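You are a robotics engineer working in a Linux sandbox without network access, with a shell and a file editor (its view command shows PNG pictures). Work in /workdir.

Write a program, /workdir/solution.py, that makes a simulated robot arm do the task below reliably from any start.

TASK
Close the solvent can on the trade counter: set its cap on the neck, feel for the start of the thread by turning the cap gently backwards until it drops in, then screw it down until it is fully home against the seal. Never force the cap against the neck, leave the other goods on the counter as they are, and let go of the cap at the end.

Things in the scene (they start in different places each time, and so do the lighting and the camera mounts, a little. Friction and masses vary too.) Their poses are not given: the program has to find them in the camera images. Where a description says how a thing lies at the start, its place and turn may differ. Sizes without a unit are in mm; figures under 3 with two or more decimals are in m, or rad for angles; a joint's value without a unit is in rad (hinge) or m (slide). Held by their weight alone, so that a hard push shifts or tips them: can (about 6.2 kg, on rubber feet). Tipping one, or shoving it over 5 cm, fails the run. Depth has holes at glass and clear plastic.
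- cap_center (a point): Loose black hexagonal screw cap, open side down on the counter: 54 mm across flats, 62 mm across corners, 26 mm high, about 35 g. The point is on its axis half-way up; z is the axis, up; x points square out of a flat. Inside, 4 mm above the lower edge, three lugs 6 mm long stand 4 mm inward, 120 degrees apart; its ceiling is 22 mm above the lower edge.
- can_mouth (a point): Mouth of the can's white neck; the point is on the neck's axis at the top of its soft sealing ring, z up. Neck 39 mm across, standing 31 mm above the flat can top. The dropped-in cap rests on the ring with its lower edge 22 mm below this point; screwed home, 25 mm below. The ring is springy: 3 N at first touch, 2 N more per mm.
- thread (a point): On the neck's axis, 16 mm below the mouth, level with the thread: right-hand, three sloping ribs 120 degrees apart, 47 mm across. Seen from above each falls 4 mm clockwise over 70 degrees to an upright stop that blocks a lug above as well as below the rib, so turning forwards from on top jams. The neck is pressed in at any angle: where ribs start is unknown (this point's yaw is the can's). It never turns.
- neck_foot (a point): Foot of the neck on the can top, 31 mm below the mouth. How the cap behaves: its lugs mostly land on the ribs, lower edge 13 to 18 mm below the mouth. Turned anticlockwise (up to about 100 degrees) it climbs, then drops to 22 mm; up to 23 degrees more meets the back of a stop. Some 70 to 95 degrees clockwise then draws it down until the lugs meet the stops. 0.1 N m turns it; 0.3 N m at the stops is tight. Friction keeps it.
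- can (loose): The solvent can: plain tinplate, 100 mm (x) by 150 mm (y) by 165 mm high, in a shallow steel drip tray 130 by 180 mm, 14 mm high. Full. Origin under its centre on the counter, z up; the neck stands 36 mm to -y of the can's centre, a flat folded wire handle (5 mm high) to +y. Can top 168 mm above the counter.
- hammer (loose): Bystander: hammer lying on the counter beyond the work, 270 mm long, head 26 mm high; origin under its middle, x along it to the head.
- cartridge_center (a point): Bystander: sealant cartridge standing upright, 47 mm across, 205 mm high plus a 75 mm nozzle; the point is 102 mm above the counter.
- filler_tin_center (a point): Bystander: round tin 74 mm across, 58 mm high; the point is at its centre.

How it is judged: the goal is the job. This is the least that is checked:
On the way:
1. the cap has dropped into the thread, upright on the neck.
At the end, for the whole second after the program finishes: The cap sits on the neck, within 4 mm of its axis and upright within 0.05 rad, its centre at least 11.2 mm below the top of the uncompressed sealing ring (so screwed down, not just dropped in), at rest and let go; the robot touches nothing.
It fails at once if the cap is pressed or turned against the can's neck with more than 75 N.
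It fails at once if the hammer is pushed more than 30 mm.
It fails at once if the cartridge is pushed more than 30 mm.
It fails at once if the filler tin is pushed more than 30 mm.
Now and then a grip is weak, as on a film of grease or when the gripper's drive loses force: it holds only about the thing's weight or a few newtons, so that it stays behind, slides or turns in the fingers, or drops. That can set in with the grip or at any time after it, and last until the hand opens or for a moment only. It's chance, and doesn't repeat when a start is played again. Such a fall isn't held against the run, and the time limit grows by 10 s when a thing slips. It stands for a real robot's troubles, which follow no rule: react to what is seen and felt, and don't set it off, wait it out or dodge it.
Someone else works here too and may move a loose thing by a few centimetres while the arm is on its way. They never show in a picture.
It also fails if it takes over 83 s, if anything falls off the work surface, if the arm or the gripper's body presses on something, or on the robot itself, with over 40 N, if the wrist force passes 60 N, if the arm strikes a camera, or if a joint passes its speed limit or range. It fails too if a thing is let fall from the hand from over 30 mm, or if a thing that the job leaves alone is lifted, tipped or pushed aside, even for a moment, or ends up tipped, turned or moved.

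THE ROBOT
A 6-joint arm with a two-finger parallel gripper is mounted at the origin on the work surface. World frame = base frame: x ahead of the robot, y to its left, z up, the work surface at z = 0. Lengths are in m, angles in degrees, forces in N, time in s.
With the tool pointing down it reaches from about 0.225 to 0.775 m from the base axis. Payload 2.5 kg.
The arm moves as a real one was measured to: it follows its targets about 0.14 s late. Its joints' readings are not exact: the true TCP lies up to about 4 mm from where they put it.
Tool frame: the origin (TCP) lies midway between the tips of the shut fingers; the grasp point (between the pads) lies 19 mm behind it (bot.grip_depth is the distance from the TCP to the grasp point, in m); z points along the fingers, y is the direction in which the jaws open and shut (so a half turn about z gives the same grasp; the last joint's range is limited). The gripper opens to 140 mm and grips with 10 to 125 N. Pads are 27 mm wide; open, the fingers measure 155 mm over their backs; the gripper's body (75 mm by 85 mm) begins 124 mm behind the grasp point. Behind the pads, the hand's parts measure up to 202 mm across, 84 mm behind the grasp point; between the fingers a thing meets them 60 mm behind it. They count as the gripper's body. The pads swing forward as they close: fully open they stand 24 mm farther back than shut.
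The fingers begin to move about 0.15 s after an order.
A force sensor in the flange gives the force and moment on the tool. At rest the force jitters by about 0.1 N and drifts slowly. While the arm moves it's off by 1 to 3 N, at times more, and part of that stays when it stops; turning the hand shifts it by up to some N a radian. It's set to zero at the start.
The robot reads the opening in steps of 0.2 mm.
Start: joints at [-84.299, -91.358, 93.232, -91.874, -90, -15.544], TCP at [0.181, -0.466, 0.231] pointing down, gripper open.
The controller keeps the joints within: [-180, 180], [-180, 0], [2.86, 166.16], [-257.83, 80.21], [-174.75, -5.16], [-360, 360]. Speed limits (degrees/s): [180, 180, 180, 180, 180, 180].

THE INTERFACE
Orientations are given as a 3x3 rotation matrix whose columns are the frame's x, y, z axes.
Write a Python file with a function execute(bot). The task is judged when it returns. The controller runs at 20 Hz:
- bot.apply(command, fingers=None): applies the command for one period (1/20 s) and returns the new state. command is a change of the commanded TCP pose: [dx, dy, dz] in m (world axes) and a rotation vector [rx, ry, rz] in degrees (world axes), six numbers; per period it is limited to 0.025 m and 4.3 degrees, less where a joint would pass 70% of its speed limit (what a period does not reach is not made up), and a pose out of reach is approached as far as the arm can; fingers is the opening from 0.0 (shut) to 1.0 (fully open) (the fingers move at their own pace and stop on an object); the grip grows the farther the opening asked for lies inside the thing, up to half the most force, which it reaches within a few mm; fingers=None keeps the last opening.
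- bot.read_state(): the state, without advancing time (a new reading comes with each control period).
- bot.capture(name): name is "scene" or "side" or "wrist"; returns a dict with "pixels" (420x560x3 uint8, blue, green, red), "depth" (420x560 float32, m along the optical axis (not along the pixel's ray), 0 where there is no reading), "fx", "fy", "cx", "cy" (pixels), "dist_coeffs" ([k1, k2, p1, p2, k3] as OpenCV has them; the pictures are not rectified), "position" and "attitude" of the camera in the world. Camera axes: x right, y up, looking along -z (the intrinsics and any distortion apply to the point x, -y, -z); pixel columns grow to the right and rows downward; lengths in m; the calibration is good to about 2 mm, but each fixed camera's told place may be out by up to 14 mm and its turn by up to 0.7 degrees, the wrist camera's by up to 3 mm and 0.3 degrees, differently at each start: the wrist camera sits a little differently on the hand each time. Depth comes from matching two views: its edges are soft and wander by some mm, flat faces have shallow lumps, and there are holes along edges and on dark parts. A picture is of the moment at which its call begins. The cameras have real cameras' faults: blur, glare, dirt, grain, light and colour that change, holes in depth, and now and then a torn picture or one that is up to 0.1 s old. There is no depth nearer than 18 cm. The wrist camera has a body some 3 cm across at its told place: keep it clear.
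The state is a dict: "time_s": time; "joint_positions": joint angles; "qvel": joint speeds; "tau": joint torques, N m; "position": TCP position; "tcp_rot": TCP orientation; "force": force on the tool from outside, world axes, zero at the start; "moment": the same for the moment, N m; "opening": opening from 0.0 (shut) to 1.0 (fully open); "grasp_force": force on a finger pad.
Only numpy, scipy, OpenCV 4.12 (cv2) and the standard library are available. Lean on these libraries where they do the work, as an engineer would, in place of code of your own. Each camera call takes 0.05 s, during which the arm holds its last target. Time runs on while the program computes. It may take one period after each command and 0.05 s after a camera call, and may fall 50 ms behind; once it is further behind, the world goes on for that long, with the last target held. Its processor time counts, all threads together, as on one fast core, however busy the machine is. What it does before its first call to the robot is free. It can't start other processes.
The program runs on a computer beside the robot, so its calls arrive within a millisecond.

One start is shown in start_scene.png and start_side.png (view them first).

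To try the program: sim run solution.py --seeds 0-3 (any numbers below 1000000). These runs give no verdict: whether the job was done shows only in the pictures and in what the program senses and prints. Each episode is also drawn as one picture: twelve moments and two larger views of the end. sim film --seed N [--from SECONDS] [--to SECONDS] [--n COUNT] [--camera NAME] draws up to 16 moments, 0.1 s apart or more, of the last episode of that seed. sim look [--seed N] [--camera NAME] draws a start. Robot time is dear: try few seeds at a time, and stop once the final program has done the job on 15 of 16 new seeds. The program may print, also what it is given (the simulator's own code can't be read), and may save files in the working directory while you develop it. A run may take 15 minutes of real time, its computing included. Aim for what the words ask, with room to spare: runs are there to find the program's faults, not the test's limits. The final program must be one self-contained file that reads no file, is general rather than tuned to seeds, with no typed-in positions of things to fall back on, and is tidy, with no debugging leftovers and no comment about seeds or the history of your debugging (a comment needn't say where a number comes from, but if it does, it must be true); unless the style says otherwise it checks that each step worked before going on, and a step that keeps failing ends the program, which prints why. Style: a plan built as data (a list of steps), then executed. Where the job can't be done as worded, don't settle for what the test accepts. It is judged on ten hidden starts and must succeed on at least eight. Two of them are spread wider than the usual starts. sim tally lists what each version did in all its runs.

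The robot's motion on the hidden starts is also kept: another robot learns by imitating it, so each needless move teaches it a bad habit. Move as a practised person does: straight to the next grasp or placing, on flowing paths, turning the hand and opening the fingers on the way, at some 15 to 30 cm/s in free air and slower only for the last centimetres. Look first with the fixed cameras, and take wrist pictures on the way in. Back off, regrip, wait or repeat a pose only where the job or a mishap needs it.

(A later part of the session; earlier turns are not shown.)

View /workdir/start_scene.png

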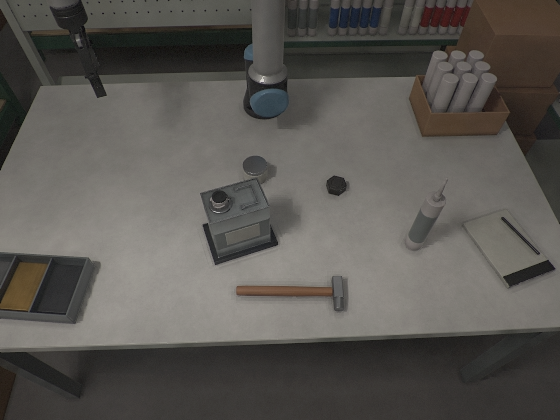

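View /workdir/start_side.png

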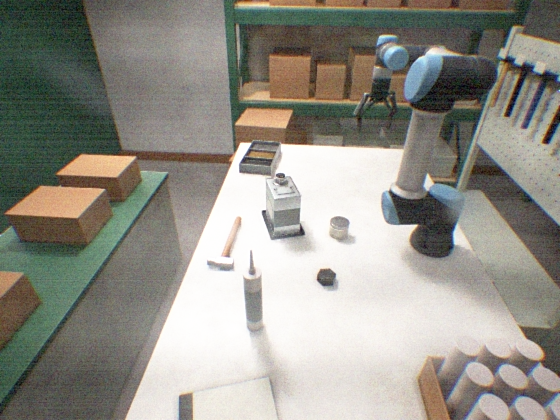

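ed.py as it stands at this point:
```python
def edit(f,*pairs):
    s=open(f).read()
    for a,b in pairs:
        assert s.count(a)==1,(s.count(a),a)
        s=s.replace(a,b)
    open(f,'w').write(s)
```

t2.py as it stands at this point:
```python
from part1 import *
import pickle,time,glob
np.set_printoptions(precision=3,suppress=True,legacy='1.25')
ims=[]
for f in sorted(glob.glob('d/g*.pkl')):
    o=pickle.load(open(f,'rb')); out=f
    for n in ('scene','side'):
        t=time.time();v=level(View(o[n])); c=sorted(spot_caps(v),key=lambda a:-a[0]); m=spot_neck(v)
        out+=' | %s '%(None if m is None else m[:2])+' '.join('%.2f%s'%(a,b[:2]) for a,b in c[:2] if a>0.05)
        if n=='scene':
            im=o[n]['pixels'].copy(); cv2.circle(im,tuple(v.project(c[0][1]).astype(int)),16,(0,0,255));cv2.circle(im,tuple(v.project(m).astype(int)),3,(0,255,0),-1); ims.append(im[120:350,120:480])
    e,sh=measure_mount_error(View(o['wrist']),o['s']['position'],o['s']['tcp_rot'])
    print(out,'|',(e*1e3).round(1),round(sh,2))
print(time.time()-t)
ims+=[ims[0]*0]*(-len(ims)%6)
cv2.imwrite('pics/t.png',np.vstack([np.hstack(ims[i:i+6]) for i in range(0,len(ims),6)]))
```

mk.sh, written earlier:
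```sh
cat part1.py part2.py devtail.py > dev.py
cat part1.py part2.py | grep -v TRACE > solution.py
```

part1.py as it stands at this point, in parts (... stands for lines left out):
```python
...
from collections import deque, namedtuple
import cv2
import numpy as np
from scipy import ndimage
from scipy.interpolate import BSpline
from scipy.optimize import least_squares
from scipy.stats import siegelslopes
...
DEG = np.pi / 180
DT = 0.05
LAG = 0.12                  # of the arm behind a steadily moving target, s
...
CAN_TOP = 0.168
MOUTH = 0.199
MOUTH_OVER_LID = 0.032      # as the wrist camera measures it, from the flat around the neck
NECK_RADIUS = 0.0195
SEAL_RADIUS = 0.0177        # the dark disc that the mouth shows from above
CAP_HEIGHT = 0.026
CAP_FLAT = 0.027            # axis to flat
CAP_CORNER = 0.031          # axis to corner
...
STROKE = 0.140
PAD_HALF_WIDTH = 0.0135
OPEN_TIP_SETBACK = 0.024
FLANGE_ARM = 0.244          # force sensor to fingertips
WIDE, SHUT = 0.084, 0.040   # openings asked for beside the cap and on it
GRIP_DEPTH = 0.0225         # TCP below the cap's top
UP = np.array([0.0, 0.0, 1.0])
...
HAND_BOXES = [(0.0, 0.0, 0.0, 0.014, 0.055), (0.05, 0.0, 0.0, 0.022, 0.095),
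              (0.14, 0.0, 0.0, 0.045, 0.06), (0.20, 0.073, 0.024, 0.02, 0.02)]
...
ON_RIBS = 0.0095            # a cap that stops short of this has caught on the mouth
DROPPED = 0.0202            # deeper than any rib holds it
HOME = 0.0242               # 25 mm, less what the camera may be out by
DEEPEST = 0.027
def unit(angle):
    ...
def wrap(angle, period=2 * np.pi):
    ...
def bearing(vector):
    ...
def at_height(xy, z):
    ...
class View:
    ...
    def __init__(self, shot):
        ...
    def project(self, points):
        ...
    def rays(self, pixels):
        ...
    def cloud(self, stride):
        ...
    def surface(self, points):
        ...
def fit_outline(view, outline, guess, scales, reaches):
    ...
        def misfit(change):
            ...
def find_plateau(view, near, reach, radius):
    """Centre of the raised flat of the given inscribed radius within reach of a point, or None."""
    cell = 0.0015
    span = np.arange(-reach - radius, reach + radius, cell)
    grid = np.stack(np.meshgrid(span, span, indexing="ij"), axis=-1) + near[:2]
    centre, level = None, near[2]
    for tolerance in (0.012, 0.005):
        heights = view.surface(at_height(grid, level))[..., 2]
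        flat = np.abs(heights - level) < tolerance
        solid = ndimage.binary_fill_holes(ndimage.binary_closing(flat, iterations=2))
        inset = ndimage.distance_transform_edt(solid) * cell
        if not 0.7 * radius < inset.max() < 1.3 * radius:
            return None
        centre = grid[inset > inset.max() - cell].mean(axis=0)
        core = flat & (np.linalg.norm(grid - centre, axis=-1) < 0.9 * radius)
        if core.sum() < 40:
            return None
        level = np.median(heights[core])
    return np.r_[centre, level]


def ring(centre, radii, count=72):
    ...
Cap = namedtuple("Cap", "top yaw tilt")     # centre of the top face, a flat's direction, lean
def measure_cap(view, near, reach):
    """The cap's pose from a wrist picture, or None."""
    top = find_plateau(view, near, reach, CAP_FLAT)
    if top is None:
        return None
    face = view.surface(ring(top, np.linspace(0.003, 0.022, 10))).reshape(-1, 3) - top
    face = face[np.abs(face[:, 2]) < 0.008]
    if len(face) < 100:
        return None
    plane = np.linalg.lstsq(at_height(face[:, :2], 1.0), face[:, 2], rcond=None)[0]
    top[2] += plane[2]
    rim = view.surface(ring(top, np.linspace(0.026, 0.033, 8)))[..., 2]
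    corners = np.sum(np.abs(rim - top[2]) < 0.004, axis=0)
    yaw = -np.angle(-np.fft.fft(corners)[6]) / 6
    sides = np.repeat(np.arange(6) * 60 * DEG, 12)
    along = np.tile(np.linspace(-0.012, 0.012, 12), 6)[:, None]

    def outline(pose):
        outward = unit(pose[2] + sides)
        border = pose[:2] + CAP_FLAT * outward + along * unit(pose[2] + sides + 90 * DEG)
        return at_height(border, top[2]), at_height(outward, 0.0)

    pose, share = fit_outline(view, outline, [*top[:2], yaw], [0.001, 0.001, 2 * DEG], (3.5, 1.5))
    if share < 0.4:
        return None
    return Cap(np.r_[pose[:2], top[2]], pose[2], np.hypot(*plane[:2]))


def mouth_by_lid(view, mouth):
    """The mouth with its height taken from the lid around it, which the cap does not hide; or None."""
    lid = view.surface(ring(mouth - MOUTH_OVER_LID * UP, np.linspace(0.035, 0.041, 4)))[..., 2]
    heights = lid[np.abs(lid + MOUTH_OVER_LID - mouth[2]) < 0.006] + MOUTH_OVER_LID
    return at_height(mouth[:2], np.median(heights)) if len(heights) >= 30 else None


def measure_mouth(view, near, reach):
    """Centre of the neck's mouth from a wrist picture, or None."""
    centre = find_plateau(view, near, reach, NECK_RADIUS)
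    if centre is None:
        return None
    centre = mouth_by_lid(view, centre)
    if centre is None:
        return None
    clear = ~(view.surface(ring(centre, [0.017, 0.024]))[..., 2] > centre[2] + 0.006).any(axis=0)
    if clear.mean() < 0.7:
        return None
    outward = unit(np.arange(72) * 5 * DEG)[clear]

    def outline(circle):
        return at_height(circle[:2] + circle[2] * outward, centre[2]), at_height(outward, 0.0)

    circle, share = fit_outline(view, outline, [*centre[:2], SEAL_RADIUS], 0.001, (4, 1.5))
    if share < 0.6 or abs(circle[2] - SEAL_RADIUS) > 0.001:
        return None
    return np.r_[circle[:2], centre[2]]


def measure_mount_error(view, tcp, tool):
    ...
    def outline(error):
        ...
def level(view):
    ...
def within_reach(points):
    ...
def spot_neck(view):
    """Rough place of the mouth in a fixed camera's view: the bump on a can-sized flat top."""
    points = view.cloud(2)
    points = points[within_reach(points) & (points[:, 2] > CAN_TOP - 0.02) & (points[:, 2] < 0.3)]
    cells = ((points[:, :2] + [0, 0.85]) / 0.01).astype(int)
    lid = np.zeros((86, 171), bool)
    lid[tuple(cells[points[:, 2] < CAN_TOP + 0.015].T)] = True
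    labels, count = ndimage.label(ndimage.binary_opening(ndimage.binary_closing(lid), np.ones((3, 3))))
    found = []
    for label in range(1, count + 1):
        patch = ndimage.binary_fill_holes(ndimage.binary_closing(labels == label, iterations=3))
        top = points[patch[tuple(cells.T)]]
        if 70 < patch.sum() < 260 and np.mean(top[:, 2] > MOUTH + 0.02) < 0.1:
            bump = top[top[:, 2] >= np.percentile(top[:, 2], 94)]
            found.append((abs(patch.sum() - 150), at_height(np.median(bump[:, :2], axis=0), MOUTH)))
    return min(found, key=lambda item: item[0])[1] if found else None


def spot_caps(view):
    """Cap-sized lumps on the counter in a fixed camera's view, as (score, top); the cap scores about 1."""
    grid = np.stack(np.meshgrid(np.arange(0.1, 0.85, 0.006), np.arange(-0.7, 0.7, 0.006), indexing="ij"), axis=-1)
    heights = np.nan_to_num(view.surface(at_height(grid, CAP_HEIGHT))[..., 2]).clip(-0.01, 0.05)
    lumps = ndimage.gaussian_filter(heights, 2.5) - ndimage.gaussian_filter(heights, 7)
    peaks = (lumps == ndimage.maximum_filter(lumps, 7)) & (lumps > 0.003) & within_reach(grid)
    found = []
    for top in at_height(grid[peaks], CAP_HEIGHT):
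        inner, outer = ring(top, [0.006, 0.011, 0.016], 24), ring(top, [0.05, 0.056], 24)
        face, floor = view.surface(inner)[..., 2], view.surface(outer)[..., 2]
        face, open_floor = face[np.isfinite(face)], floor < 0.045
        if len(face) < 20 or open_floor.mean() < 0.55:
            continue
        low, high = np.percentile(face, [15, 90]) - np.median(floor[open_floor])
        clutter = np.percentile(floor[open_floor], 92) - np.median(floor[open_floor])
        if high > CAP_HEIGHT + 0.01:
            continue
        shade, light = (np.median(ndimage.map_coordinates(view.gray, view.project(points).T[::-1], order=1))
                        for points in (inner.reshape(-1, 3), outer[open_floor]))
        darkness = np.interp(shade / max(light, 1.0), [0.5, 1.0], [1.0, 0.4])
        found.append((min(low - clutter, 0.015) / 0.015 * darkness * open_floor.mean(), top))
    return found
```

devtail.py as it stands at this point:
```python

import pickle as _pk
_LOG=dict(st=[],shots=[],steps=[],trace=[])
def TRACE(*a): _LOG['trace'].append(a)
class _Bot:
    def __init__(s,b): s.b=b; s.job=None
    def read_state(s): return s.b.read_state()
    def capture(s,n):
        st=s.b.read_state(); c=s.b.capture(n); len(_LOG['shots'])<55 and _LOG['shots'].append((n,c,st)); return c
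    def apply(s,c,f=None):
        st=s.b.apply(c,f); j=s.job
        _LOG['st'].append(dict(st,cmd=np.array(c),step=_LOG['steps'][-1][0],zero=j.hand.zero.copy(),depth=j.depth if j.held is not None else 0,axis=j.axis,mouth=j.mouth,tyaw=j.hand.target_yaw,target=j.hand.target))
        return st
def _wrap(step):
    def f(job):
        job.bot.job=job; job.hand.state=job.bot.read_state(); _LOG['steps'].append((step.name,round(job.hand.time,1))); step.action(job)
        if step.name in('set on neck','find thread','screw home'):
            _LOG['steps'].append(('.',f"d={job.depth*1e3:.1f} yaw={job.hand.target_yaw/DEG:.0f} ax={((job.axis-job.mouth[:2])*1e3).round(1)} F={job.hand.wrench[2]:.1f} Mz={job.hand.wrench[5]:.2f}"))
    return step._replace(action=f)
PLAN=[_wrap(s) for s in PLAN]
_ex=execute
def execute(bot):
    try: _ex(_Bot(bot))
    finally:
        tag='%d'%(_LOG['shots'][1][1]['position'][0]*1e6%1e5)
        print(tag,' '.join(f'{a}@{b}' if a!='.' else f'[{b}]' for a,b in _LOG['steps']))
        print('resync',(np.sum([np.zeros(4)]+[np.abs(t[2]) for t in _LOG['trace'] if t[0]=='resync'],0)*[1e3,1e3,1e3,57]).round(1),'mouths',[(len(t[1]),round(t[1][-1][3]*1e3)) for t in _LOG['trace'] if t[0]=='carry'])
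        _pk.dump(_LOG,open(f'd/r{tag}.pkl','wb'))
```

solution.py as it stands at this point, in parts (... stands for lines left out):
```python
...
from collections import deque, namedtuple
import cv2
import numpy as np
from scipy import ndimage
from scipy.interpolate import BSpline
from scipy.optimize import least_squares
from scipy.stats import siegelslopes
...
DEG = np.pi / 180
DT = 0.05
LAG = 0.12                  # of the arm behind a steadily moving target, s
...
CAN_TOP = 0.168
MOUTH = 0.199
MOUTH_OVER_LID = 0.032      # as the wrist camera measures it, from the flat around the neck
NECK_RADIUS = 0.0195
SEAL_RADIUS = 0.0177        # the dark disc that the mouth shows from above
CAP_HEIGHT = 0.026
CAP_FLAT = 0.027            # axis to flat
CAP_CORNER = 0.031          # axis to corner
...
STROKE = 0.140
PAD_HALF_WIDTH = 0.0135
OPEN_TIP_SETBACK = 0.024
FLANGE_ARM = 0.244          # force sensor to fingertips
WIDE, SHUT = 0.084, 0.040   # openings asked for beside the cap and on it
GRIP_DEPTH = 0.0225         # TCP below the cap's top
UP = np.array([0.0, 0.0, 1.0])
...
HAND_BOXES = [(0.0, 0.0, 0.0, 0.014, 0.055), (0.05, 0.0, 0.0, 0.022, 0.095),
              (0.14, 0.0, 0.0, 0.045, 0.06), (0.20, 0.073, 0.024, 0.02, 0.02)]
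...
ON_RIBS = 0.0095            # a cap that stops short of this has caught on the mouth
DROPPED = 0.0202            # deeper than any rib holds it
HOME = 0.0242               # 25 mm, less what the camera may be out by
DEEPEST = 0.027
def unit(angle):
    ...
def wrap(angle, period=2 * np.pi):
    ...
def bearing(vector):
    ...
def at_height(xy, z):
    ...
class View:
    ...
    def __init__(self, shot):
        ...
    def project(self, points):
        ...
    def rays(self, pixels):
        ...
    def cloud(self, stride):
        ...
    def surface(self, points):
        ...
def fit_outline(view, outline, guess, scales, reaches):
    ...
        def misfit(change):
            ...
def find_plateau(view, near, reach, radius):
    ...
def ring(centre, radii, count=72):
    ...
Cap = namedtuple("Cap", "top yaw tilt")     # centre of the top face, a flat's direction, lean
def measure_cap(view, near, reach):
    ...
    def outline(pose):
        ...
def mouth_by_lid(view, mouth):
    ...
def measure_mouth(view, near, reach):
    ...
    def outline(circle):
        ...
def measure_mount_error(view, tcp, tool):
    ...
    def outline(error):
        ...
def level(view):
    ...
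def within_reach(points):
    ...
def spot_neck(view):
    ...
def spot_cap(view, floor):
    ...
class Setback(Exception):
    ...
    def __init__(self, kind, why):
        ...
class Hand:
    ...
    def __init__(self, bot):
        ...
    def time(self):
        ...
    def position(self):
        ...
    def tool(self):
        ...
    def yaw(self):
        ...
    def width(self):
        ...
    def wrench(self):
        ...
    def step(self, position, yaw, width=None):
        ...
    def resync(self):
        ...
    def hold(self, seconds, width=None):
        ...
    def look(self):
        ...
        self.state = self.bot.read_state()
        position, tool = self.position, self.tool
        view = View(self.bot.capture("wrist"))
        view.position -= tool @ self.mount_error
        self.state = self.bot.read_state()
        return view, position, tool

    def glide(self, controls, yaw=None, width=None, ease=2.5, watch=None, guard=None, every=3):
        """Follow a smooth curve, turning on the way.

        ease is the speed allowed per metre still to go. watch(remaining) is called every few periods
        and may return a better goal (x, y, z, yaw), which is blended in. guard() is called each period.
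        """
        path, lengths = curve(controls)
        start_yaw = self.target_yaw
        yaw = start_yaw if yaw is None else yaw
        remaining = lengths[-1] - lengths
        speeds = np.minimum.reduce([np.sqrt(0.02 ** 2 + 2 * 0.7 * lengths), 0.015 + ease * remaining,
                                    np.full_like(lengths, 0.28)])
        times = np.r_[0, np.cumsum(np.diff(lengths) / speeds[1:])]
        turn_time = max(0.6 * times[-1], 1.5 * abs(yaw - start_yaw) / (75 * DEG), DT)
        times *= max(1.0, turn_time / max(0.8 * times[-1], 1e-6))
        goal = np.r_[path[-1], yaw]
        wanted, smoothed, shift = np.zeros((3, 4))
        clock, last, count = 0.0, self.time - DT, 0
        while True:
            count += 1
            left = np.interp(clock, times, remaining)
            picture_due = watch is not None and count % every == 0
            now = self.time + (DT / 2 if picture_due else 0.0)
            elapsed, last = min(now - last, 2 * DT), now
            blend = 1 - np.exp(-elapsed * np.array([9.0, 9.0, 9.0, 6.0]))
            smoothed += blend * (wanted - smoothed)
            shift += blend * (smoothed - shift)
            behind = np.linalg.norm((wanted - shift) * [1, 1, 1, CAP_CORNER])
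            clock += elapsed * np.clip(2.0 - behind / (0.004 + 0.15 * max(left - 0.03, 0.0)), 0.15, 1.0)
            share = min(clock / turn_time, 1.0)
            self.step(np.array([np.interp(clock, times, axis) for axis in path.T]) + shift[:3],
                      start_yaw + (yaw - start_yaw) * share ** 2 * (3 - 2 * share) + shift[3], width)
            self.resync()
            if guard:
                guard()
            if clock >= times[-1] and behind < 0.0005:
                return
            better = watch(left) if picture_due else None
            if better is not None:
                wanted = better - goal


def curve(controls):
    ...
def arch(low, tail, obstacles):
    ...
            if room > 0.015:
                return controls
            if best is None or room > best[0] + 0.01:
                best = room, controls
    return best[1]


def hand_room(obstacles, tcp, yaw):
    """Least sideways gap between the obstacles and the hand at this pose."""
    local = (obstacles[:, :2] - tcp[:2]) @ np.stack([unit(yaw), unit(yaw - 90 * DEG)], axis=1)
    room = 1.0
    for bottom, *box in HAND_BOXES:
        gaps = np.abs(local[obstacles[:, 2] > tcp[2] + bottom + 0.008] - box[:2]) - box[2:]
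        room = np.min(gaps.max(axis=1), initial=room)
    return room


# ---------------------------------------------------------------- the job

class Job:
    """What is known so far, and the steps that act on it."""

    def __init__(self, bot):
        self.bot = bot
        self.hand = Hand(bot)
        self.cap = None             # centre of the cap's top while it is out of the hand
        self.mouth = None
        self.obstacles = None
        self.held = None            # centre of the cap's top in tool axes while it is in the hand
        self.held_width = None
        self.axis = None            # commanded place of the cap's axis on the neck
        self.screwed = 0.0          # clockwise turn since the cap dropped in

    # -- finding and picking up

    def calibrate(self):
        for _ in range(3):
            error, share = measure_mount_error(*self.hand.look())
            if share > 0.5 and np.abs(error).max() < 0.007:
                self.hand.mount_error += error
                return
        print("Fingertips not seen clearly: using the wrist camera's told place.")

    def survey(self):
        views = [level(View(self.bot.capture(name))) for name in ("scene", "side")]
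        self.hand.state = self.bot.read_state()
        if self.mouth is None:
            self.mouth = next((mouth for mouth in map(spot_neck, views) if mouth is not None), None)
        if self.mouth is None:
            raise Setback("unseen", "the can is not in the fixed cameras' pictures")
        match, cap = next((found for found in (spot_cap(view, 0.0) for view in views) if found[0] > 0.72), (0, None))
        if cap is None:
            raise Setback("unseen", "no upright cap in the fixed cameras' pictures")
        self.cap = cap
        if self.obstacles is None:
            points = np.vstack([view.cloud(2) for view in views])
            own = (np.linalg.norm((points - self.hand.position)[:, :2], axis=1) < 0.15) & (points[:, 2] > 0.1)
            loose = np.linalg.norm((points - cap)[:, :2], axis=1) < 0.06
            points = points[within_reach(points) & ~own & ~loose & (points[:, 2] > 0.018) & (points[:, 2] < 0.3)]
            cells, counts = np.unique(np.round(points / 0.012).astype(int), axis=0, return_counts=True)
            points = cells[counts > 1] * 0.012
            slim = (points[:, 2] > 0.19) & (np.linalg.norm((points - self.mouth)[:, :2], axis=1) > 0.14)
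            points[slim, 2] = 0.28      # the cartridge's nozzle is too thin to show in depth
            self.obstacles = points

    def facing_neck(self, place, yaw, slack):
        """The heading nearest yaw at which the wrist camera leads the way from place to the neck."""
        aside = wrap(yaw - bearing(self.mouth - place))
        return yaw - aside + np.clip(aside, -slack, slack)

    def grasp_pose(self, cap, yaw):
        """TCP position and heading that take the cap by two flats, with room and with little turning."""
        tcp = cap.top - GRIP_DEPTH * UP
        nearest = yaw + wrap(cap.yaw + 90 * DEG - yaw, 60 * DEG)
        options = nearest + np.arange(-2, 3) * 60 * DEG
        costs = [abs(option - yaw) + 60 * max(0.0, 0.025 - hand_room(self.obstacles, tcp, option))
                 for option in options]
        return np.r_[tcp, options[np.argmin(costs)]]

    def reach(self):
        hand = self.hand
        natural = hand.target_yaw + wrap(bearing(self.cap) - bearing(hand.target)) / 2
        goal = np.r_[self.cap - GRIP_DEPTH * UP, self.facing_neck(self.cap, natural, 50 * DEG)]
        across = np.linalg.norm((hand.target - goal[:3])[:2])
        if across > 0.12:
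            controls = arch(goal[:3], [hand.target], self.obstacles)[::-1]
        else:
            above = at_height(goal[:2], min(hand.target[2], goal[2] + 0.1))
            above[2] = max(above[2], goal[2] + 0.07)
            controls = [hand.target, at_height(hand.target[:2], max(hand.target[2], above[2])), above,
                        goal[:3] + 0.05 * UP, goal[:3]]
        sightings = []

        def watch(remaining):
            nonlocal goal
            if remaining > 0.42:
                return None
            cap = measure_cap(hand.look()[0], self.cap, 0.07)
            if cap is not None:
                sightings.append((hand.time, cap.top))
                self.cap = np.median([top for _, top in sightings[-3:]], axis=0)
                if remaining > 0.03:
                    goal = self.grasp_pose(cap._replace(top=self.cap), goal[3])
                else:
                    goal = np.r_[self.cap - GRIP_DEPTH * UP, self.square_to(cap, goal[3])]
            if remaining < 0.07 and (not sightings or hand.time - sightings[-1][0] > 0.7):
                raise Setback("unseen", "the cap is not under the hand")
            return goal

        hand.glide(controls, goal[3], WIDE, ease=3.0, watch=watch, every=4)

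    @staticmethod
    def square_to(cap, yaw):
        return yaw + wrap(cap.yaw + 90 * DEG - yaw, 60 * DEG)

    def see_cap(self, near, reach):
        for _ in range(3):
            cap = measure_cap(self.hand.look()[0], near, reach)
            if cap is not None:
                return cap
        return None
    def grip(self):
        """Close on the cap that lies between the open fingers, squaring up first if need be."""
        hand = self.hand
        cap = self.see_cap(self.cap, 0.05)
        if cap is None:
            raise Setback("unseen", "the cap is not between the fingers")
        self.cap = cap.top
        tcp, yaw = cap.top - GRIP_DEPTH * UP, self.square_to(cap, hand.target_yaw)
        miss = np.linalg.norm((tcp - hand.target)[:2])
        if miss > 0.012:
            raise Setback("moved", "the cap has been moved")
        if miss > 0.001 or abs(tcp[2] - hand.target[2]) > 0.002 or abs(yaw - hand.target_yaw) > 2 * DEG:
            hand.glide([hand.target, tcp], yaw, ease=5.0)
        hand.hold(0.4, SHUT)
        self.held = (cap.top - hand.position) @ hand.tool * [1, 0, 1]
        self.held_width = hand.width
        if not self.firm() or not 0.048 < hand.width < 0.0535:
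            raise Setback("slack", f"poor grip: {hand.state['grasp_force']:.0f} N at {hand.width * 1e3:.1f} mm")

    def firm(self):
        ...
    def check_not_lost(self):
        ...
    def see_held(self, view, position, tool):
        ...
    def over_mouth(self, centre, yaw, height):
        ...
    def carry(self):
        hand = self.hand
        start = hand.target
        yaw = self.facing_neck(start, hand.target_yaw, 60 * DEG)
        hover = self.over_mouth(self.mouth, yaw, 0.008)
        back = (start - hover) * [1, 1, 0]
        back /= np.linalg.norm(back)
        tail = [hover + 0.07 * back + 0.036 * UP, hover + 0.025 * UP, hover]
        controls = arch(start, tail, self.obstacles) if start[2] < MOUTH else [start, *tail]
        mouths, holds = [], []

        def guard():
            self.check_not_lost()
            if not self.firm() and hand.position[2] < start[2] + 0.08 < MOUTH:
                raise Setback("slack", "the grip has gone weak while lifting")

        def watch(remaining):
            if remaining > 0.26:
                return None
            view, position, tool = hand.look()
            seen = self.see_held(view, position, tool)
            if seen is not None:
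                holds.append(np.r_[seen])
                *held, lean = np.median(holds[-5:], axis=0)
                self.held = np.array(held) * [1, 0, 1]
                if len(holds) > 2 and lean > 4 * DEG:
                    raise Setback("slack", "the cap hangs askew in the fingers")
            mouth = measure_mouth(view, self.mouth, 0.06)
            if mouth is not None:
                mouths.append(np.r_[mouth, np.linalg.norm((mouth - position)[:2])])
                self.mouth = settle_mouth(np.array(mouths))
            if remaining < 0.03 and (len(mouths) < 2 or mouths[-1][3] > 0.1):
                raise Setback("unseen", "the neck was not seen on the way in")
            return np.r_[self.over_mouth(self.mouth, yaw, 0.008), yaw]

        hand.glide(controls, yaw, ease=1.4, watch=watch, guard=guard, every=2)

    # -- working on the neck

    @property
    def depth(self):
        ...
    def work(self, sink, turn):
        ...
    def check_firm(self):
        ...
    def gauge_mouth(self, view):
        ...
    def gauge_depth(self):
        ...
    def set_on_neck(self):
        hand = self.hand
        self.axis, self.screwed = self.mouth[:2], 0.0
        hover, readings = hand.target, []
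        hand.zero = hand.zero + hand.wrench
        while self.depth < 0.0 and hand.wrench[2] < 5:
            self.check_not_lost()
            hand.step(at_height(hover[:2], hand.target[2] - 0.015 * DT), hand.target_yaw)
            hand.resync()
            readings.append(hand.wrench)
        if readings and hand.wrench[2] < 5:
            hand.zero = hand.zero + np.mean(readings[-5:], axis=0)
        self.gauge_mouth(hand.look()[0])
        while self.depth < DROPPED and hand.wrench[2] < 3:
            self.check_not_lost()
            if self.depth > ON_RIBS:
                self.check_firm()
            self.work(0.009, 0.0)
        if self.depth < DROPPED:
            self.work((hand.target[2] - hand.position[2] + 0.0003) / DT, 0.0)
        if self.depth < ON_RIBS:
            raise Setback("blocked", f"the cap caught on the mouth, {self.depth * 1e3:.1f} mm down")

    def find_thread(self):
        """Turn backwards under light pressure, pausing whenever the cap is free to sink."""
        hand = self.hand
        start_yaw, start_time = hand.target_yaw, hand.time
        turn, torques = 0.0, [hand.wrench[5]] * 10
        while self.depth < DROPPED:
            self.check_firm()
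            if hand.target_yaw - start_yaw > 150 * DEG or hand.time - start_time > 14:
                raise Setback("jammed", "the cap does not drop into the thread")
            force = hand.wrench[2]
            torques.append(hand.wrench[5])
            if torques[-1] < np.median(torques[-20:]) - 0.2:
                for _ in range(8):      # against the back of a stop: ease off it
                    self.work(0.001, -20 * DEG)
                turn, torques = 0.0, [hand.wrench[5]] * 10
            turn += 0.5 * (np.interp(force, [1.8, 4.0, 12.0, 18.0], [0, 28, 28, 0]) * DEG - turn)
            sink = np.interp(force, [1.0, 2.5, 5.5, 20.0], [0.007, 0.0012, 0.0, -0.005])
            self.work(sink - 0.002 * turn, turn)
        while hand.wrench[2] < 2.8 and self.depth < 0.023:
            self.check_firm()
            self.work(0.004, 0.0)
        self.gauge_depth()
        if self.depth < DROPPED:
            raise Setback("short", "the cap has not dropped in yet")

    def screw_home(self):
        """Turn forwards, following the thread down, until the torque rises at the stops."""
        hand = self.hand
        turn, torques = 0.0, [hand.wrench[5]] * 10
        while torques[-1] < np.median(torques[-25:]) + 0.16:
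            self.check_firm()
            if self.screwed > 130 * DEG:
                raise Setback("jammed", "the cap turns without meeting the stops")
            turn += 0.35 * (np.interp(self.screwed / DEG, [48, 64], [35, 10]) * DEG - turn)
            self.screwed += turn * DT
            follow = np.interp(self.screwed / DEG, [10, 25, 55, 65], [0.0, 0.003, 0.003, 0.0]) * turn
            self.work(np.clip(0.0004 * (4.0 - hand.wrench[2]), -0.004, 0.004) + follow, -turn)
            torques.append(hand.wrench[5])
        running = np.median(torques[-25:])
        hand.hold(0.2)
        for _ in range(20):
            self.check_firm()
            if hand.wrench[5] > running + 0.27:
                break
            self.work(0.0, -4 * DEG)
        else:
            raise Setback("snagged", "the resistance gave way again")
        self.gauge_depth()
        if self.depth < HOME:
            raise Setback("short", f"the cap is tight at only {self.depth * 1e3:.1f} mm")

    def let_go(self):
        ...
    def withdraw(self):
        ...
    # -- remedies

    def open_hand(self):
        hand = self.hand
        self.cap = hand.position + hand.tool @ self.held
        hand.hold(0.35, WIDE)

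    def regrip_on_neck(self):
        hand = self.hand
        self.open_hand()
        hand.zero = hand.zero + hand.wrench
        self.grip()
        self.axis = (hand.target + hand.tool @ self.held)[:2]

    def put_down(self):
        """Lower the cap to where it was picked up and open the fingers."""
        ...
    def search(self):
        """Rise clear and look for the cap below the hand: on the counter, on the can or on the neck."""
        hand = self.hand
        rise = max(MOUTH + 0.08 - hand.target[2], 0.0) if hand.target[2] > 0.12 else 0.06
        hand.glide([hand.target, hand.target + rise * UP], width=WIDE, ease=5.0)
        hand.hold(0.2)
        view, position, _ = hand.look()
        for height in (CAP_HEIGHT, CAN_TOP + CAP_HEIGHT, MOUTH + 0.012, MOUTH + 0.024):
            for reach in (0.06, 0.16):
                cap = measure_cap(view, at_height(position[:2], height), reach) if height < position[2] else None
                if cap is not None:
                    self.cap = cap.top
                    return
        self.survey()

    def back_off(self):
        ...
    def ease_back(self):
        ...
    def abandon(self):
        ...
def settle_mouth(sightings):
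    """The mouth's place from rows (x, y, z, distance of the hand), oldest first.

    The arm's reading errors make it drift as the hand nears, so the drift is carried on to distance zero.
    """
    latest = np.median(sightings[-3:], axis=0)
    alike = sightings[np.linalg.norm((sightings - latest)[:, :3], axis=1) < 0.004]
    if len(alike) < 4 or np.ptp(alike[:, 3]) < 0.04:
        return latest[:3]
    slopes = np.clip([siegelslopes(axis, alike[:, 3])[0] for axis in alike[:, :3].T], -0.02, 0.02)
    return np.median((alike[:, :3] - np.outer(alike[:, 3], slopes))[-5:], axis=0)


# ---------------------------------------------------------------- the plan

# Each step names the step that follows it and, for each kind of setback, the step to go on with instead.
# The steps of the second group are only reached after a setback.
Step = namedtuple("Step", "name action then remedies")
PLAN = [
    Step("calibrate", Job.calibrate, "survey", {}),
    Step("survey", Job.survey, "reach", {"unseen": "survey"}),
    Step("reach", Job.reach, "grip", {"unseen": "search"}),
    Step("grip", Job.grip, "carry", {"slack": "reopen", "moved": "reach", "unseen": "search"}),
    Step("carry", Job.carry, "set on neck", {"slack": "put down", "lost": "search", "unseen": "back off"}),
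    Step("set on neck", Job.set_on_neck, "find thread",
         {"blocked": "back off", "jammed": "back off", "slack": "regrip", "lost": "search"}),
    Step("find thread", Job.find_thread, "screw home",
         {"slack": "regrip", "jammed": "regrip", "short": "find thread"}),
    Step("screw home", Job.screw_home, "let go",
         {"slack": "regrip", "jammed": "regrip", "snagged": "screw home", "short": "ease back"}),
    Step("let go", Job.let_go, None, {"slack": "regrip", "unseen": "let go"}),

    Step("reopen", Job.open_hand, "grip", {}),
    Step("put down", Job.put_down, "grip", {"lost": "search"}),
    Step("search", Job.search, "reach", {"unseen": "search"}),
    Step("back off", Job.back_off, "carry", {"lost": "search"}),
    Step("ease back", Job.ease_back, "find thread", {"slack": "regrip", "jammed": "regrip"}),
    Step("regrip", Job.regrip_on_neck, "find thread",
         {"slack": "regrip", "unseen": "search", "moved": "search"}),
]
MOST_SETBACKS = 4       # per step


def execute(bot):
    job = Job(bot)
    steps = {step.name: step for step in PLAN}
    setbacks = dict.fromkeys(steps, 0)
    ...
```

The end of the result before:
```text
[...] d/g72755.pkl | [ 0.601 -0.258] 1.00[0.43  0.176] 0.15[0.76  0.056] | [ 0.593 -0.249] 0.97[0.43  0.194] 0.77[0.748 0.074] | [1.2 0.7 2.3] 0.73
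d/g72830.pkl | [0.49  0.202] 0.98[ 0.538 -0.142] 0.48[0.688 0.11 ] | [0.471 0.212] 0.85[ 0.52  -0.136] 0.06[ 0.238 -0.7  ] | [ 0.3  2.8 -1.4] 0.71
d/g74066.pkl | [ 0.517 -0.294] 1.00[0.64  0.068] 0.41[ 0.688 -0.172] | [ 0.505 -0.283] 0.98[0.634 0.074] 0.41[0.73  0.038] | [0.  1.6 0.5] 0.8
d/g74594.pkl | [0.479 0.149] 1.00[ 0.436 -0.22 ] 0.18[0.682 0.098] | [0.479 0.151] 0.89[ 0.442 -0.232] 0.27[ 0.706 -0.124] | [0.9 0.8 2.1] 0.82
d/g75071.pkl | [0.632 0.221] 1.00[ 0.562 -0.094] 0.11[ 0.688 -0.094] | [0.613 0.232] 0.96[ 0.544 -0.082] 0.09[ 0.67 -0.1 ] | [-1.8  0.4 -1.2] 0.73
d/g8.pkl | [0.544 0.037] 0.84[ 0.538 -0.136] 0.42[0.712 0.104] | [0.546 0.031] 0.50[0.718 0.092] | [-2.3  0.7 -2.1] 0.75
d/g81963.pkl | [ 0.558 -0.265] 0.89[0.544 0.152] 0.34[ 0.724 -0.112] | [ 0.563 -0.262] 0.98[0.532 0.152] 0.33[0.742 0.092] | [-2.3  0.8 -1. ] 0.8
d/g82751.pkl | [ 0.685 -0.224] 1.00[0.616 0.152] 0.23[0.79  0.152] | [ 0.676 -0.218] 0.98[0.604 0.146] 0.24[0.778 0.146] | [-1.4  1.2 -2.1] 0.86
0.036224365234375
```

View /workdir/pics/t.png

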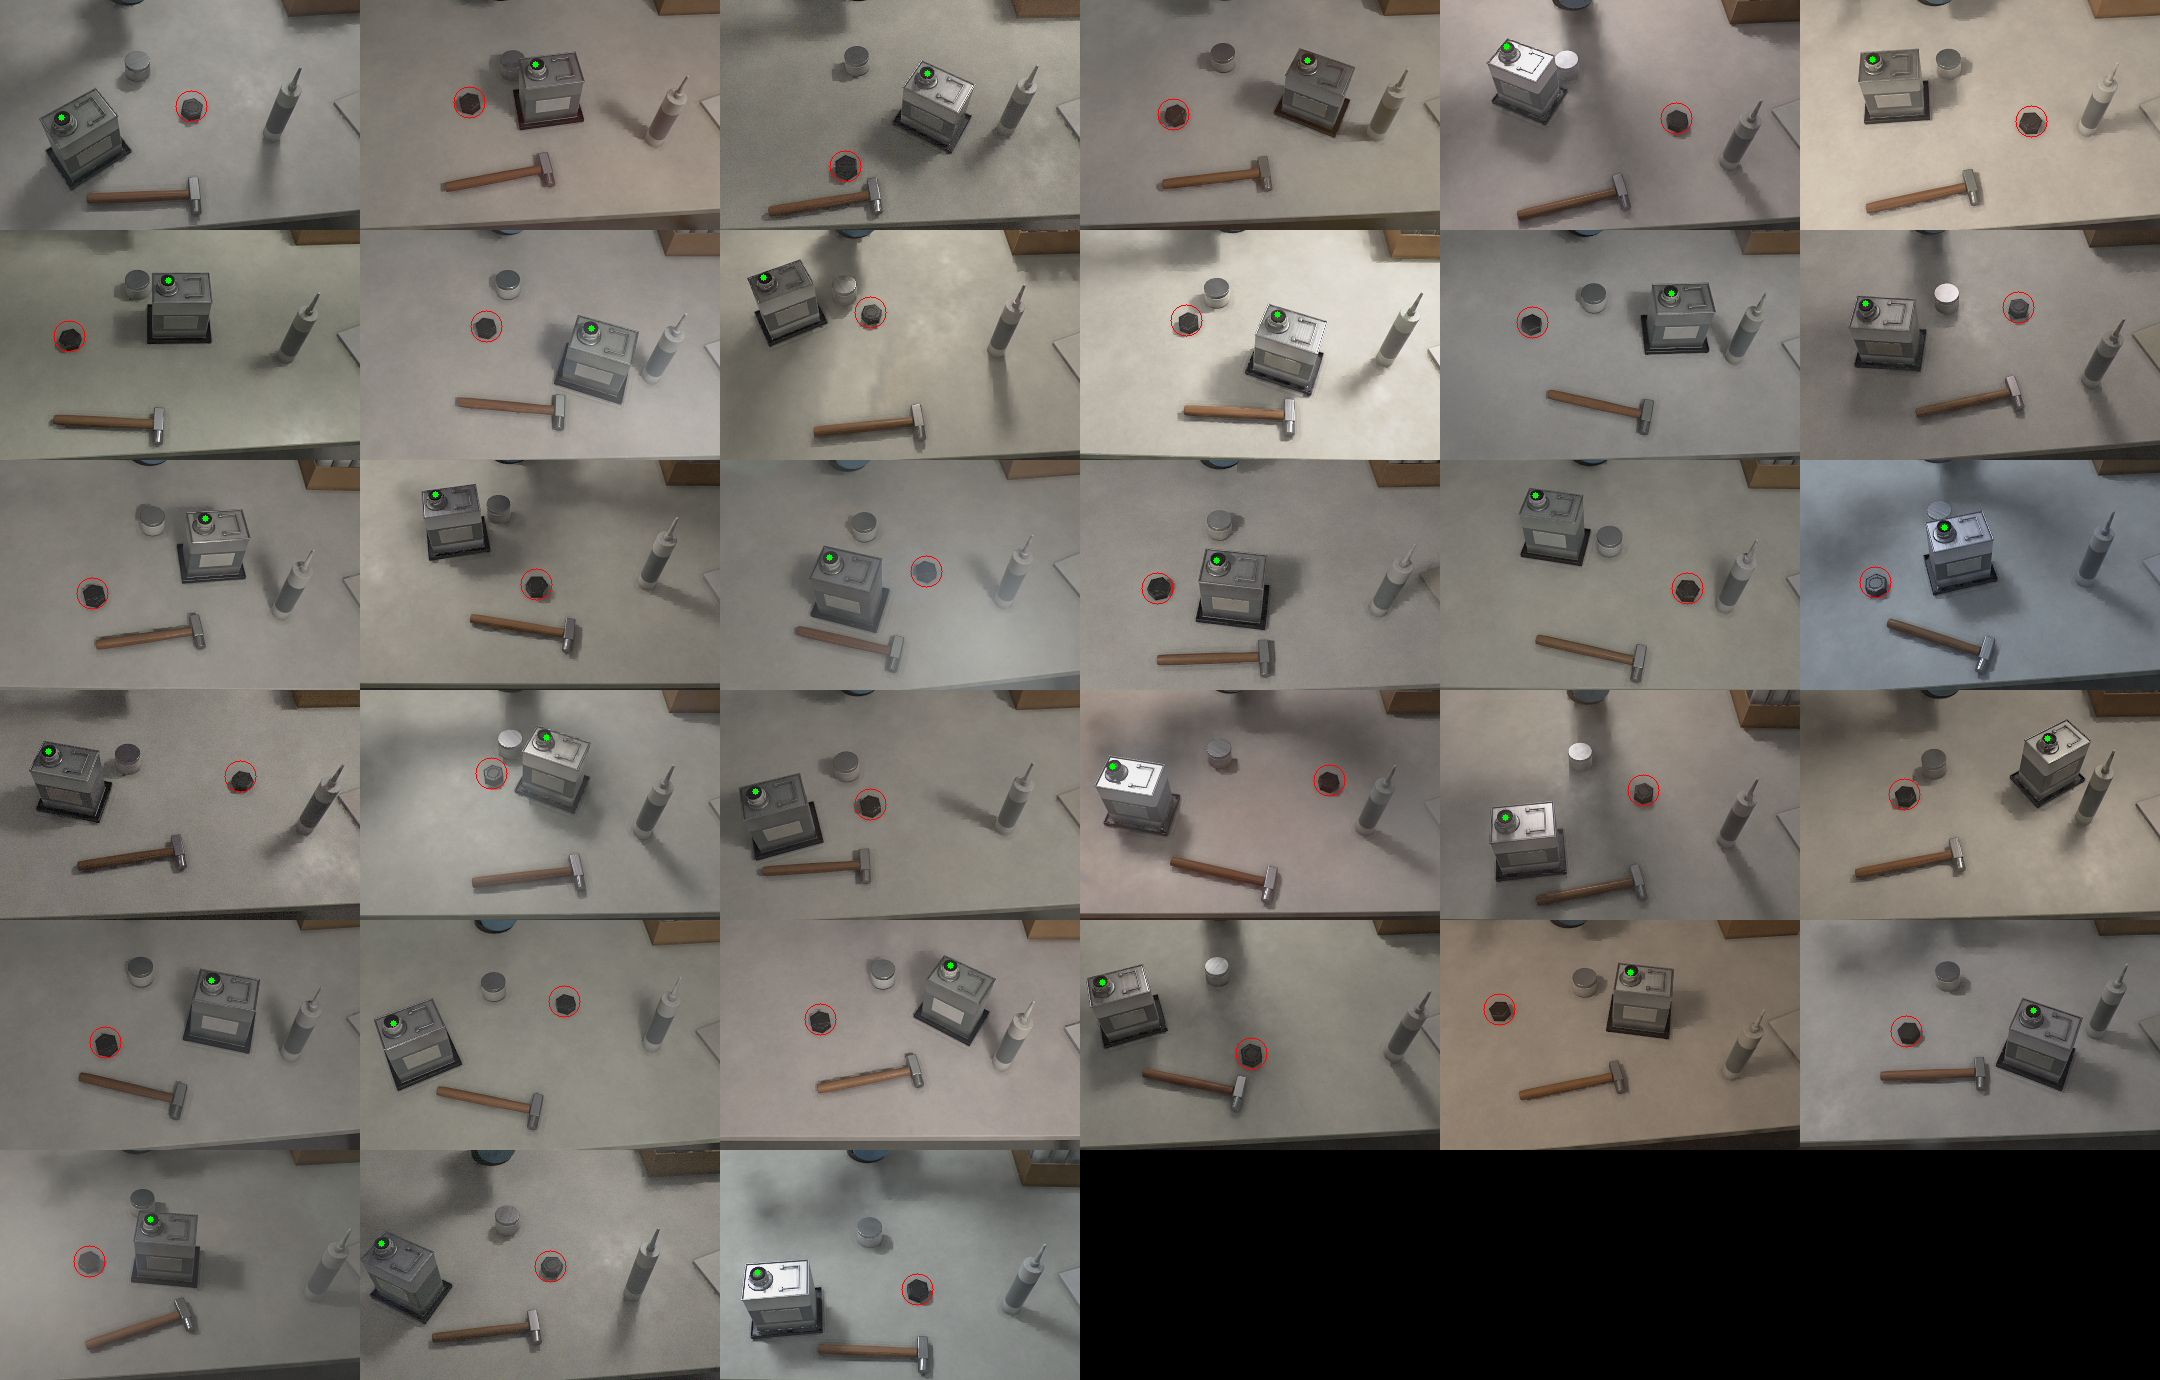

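```bash
cd /workdir; python3 - <<'E'
from ed import edit
edit('part1.py',
("""    found = []
    for top in at_height(grid[peaks], CAP_HEIGHT):
""","""    patches = ndimage.label(ndimage.gaussian_filter(heights, 1) > 0.01)[0]
    found = []
    for top, patch in zip(at_height(grid[peaks], CAP_HEIGHT), patches[peaks]):
"""),
("""        found.append((min(low - clutter, 0.015) / 0.015 * darkness * open_floor.mean(), top))
""","""        alone = 1.0 if np.ptp(grid[patches == patch], axis=0).max() < 0.2 else 0.6
        found.append((min(low - clutter, 0.015) / 0.015 * darkness * alone * open_floor.mean(), top))
"""),
("""    corners = np.sum(np.abs(rim - top[2]) < 0.004, axis=0)
    yaw = -np.angle(-np.fft.fft(corners)[6]) / 6
""","""    corners = np.fft.fft(np.mean(np.abs(rim - top[2]) < 0.004, axis=0), norm="forward")[6]
    yaw = -np.angle(-corners) / 6
"""),
("""    if share < 0.4:
        return None
    return Cap(np.r_[pose[:2], top[2]], pose[2], np.hypot(*plane[:2]))
""","""    tilt = np.hypot(*plane[:2])
    TRACE('cap', share, abs(corners))
    if share >= 0.4:
        return Cap(np.r_[pose[:2], top[2]], pose[2], tilt)
    return Cap(top, yaw, tilt) if abs(corners) > 0.07 else None     # glare: go by the shape in depth alone
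"""),
('''def measure_mouth(view, near, reach):
    """Centre of the neck's mouth from a wrist picture, or None."""''','''def measure_mouth(view, near, reach):
    """Centre of the mouth from a wrist picture and whether its rim was sharp (else it is by depth alone), or None."""'''),
("""        return None
    return np.r_[circle[:2], centre[2]]""","""        return centre, False
    return np.r_[circle[:2], centre[2]], True"""),
)
s=open('part2.py').read()
a=s.index("        match, cap = next("); b=s.index("        if self.obstacles is None:")
s=s[:a]+'''        lumps = [(score * trust, top) for view, trust in zip(views, (1.0, 0.8)) for score, top in spot_caps(view)
                 if all(np.linalg.norm(top - other) > 0.04 for other in self.ruled_out)]
        score, self.cap = max(lumps, key=lambda lump: lump[0], default=(0.0, None))
        if score < 0.2:
            self.ruled_out = []
            raise Setback("unseen", "no upright cap in the fixed cameras' pictures")
        points = np.vstack([view.cloud(2) for view in views])
        own = (np.linalg.norm((points - self.hand.position)[:, :2], axis=1) < 0.15) & (points[:, 2] > 0.1)
        points = points[within_reach(points) & ~own & (points[:, 2] > 0.018) & (points[:, 2] < 0.3)]
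        if self.obstacles is not None:      # the arm may hide things now
            points = np.vstack([points[points[:, 2] < 0.1], self.obstacles, self.obstacles])
        loose = (np.linalg.norm((points - self.cap)[:, :2], axis=1) < 0.055) & (points[:, 2] < 0.04)
        cells, counts = np.unique(np.round(points[~loose] / 0.012).astype(int), axis=0, return_counts=True)
        self.obstacles = cells[counts > 1] * 0.012
        slim = (self.obstacles[:, 2] > 0.19) & (np.linalg.norm((self.obstacles - self.mouth)[:, :2], axis=1) > 0.14)
        self.obstacles[slim, 2] = 0.28      # the cartridge's nozzle is too thin to show in depth

'''+s[s.index("    def facing_neck"):]
open('part2.py','w').write(s)
edit('part2.py',
("        self.obstacles = None\n","        self.obstacles = None\n        self.ruled_out = []         # lumps that the wrist camera showed not to be the cap\n"),
("watch=None, guard=None, every=3):","guard=None, watch=None, watch_from=0.0, every=3):"),
("""ease is the speed allowed per metre still to go. watch(remaining) is called every few periods
        and may return a better goal (x, y, z, yaw), which is blended in. guard() is called each period.
""","""ease is the speed allowed per metre still to go. guard() is called each period. Within watch_from
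        of the end, watch(remaining) is called every few periods; it takes a picture and returns a better
        goal (x, y, z, yaw), which is blended in.
"""),
("picture_due = watch is not None and count % every == 0","picture_due = watch is not None and left < watch_from and count % every == 0"),
("""            better = watch(left) if picture_due else None
            if better is not None:
                wanted = better - goal
""","""            if picture_due:
                wanted = watch(left) - goal
"""),
("""        aside = wrap(yaw - bearing(self.mouth - place))
        return yaw - aside + np.clip(aside, -slack, slack)
""","""        unturned = yaw + wrap(bearing(place) - bearing(self.hand.target))    # with the last joint left still
        ahead = unturned + wrap(bearing(self.mouth - place) - unturned)
        return np.clip(yaw, ahead - slack, ahead + slack)
"""),
("def facing_neck(self, place, yaw, slack):\n        \"\"\"The heading nearest yaw at which the wrist camera leads the way from place to the neck.\"\"\"\n",
 "def facing_neck(self, place, slack):\n        \"\"\"The nearest heading at which the wrist camera leads the way from place to the neck.\"\"\"\n        yaw = self.hand.target_yaw\n        if np.linalg.norm((self.mouth - place)[:2]) < 0.02:\n            return yaw\n"),
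("""        natural = hand.target_yaw + wrap(bearing(self.cap) - bearing(hand.target)) / 2
""",""),
("self.facing_neck(self.cap, natural, 50","self.facing_neck(self.cap, 50"),
("self.facing_neck(start, hand.target_yaw, 60","self.facing_neck(start, 60"),
("""        nearest = yaw + wrap(cap.yaw + 90 * DEG - yaw, 60 * DEG)
        options = nearest + np""","""        options = square_to(cap, yaw) + np"""),
("""            if remaining > 0.42:
                return None
""",""),
("""                if remaining > 0.03:
""","""                if remaining < 0.15:    # coming straight down, even a late picture is right sideways
                    self.cap[:2] = cap.top[:2]
                if remaining > 0.05:
"""),
("self.square_to(cap, goal[3])","square_to(cap, goal[3])"),
("self.square_to(cap, hand","square_to(cap, hand"),
("""            if remaining < 0.07 and (not sightings or hand.time - sightings[-1][0] > 0.7):
""","""            if remaining < 0.14 and hand.time - (sightings[-1][0] if sightings else -np.inf) > 0.7 and looks > 1:
                self.ruled_out.append(self.cap)
"""),
("            nonlocal goal\n","            nonlocal goal, looks\n            looks += 1\n"),
("        sightings = []\n","        sightings, looks = [], 0\n"),
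("watch=watch, every=4)","watch=watch, watch_from=0.45, every=3)"),
("""    @staticmethod
    def square_to(cap, yaw):
        return yaw + wrap(cap.yaw + 90 * DEG - yaw, 60 * DEG)

""",""),
("def hand_room(",'''def square_to(cap, yaw):
    """The heading nearest yaw at which the pads lie on two flats."""
    return yaw + wrap(cap.yaw + 90 * DEG - yaw, 60 * DEG)


def hand_room('''),
("""            if remaining > 0.26:
                return None
""",""),
("""            mouth = measure_mouth(view, self.mouth, 0.06)
            if mouth is not None:
                mouths.append(np.r_[mouth, np.linalg.norm((mouth - position)[:2])])
""","""            found = measure_mouth(view, self.mouth, 0.06)
            if found is not None:
                mouth, sharp = found
                mouths.append(np.r_[mouth, np.linalg.norm((mouth - position)[:2]), sharp])
"""),
("watch=watch, guard=guard, every=2)","guard=guard, watch=watch, watch_from=0.26, every=2)"),
("rows (x, y, z, distance of the hand), oldest","rows (x, y, z, distance of the hand, sharp), oldest"),
("""    latest = np.median(sightings[-3:], axis=0)
""","""    if sightings[-4:, 4].sum() >= 2:
        sightings = sightings[sightings[:, 4] > 0]
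    latest = np.median(sightings[-3:], axis=0)
"""),
("""        while self.depth < DROPPED and hand.wrench[2] < 3:""","""        while self.depth < DROPPED and hand.wrench[2] < (3 if self.depth > ON_RIBS else 6):"""),
("self.work(0.009, 0.0)","self.work(np.interp(hand.wrench[2], [1.5, 4.0], [0.009, 0.002]), 0.0)"),
("sink - 0.002 * turn","sink - 0.0036 * turn"),
("""        hand.hold(0.2)
        for _ in range(20):""","""        self.work(0.0, max(hand.yaw - 1.5 * DEG - hand.target_yaw, 0.0) / DT)     # take back what is still under way
        hand.hold(0.2)
        for _ in range(20):"""),
("""    def regrip_on_neck(self):
        hand = self.hand
        self.open_hand()
""","""    def grip_on_neck(self):
        hand = self.hand
"""),
("""                    self.cap = cap.top
                    return
""","""                    self.cap, self.ruled_out = cap.top, []
                    if np.linalg.norm((cap.top - self.mouth)[:2]) < 0.008:
                        raise Setback("on neck", "the cap lies on the neck")
                    return
"""),
("""{"unseen": "search"}),
    Step("back off",""","""{"unseen": "search", "on neck": "reach to neck"}),
    Step("back off","""),
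("""    Step("regrip", Job.regrip_on_neck, "find thread",
         {"slack": "regrip", "unseen": "search", "moved": "search"}),""","""    Step("reach to neck", Job.reach, "grip on neck", {"unseen": "search"}),
    Step("regrip", Job.open_hand, "grip on neck", {}),
    Step("grip on neck", Job.grip_on_neck, "find thread", {"slack": "regrip", "unseen": "search", "moved": "search"}),"""),
("MOST_SETBACKS = 4 ","MOST_SETBACKS = 5 "),
)
edit('devtail.py',("[(len(t[1]),round","[(len(t[1]),int(sum(m[4] for m in t[1])),round"))
E
sh mk.sh; sed -i 's/^from part1/from solution/' t2.py; python3 t2.py | awk -F'|' '{print $2}' | sed 's/\[[^]]*\]//g' | tr '\n' ';'; rm d/r*;  sim run dev.py --seeds 16,18-22 | grep -v drawn
```

```text
  0.96 0.15 ;  1.00 0.33 ;  1.00 0.28 ;  1.00 0.34 ;  1.00 0.19 ;  1.00 ;  0.98 0.28 ;  1.00 0.11 ;  0.90 0.36 ;  1.00 0.15 ;  1.00 0.30 ;  0.91 0.28 ;  1.00 0.30 ;  1.00 0.21 ;  0.80 0.28 ;  0.98 0.32 ;  1.00 0.28 ;  0.57 0.13 ;  1.00 0.32 ;  0.65 0.17 ;  0.98 0.24 ;  1.00 0.07 ;  0.98 0.09 ;  1.00 0.11 ;  1.00 0.33 ;  1.00 0.09 ;  0.98 0.29 ;  1.00 0.25 ;  1.00 0.11 ;  1.00 0.06 ;  0.84 0.25 ;  0.89 0.20 ;  1.00 0.14 ;;seed 16: ran (16.12 s, 0.07 s of it while the program computed)
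  peaks (forces smoothed over 0.04 s; joint_speed as a share of its limit): {'wrist_N': 8.23, 'joint_speed': 0.36}; upsets: ['cap was moved 20 mm at 1.5 s']
  printed:
    Cap screwed home and let go, its lower edge 24.8 mm below the mouth.
    73574 calibrate@0.0 survey@0.1 reach@0.2 grip@3.2 carry@3.6 set on neck@6.6 [d=20.6 yaw=51 ax=[0. 0.] F=0.4 Mz=-0.01] find thread@9.5 [d=22.0 yaw=51 ax=[0. 0.] F=3.8 Mz=-0.02] screw home@9.8 [d=25.2 yaw=-25 ax=[-0.4  0. ] F=4.2 Mz=0.44] let go@13.4
    resync [0. 0. 0. 0.] mouths [(6, 4, 42)]
seed 18: ran (19.61 s, 0.06 s of it while the program computed)
  peaks (forces smoothed over 0.04 s; joint_speed as a share of its limit): {'wrist_N': 7.34, 'joint_speed': 0.29}; upsets: ['cap was moved 35 mm at 2.6 s']
  printed:
    2.9 s, reach: the cap is not under the hand
    Cap screwed home and let go, its lower edge 25.1 mm below the mouth.
    60003 calibrate@0.0 survey@0.1 reach@0.2 search@2.9 reach@4.0 grip@5.5 carry@5.9 set on neck@9.6 [d=15.1 yaw=-57 ax=[-0.  0.] F=7.3 Mz=0.03] find thread@11.9 [d=22.5 yaw=-50 ax=[ 0.3 -0.1] F=2.8 Mz=0.00] screw home@13.8 [d=25.3 yaw=-122 ax=[ 0.1 -0.1] F=4.4 Mz=0.51] let go@16.9
    resync [0. 0. 0. 0.] mouths [(7, 4, 33)]
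seed 19: ran (19.62 s, 0.07 s of it while the program computed)
  peaks (forces smoothed over 0.04 s; joint_speed as a share of its limit): {'wrist_N': 8.42, 'joint_speed': 0.24}
  printed:
    Cap screwed home and let go, its lower edge 24.6 mm below the mouth.
    73990 calibrate@0.0 survey@0.1 reach@0.2 grip@3.5 carry@3.9 set on neck@7.0 [d=17.8 yaw=46 ax=[-0. -0.] F=6.6 Mz=0.03] find thread@9.6 [d=22.1 yaw=109 ax=[-0.3  0.6] F=3.3 Mz=-0.02] screw home@13.7 [d=24.8 yaw=37 ax=[-0.3  0.6] F=4.5 Mz=0.54] let go@16.9
    resync [0. 0. 0. 0.] mouths [(6, 4, 34)]
seed 20: ran (21.67 s, 0.07 s of it while the program computed)
  peaks (forces smoothed over 0.04 s; joint_speed as a share of its limit): {'wrist_N': 8.53, 'joint_speed': 0.53}; upsets: ['cap was moved 26 mm at 2.6 s']
  printed:
    Cap screwed home and let go, its lower edge 24.9 mm below the mouth.
    57154 calibrate@0.0 survey@0.1 reach@0.2 grip@4.2 carry@4.7 set on neck@8.7 [d=18.5 yaw=-97 ax=[-0.  0.] F=9.4 Mz=0.06] find thread@11.4 [d=22.3 yaw=-27 ax=[-0.3 -0.1] F=3.2 Mz=-0.00] screw home@15.8 [d=25.1 yaw=-99 ax=[-0.2 -0.1] F=4.6 Mz=0.49] let go@19.0
    resync [0. 0. 0. 0.] mouths [(6, 5, 35)]
seed 21: ran (21.3 s, 0.1 s of it while the program computed)
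  peaks (forces smoothed over 0.04 s; joint_speed as a share of its limit): {'wrist_N': 7.24, 'joint_speed': 0.28}
  printed:
    3.1 s, reach: the cap is not under the hand
    Cap screwed home and let go, its lower edge 24.9 mm below the mouth.
    45561 calibrate@0.0 survey@0.1 reach@0.2 search@3.1 reach@4.2 grip@5.7 carry@6.1 set on neck@10.1 [d=15.7 yaw=-60 ax=[0. 0.] F=6.8 Mz=-0.05] find thread@12.4 [d=22.5 yaw=-29 ax=[-0.2 -0.1] F=3.1 Mz=0.01] screw home@15.2 [d=24.9 yaw=-103 ax=[-0.1 -0.2] F=4.4 Mz=0.56] let go@18.6
    resync [0. 0. 0. 0.] mouths [(6, 6, 35)]
seed 22: ran (20.37 s, 0.07 s of it while the program computed)
  peaks (forces smoothed over 0.04 s; joint_speed as a share of its limit): {'wrist_N': 8.44, 'joint_speed': 0.4}
  printed:
    Cap screwed home and let go, its lower edge 24.8 mm below the mouth.
    55005 calibrate@0.0 survey@0.1 reach@0.2 grip@3.7 carry@4.2 set on neck@7.4 [d=18.2 yaw=99 ax=[0.1 0.1] F=9.0 Mz=0.10] find thread@10.1 [d=22.1 yaw=168 ax=[0.5 0.7] F=3.2 Mz=0.03] screw home@14.5 [d=24.9 yaw=96 ax=[0.4 0.8] F=3.9 Mz=0.59] let go@17.7
    resync [0. 0. 0. 0.] mouths [(6, 3, 41)]
6 run
```

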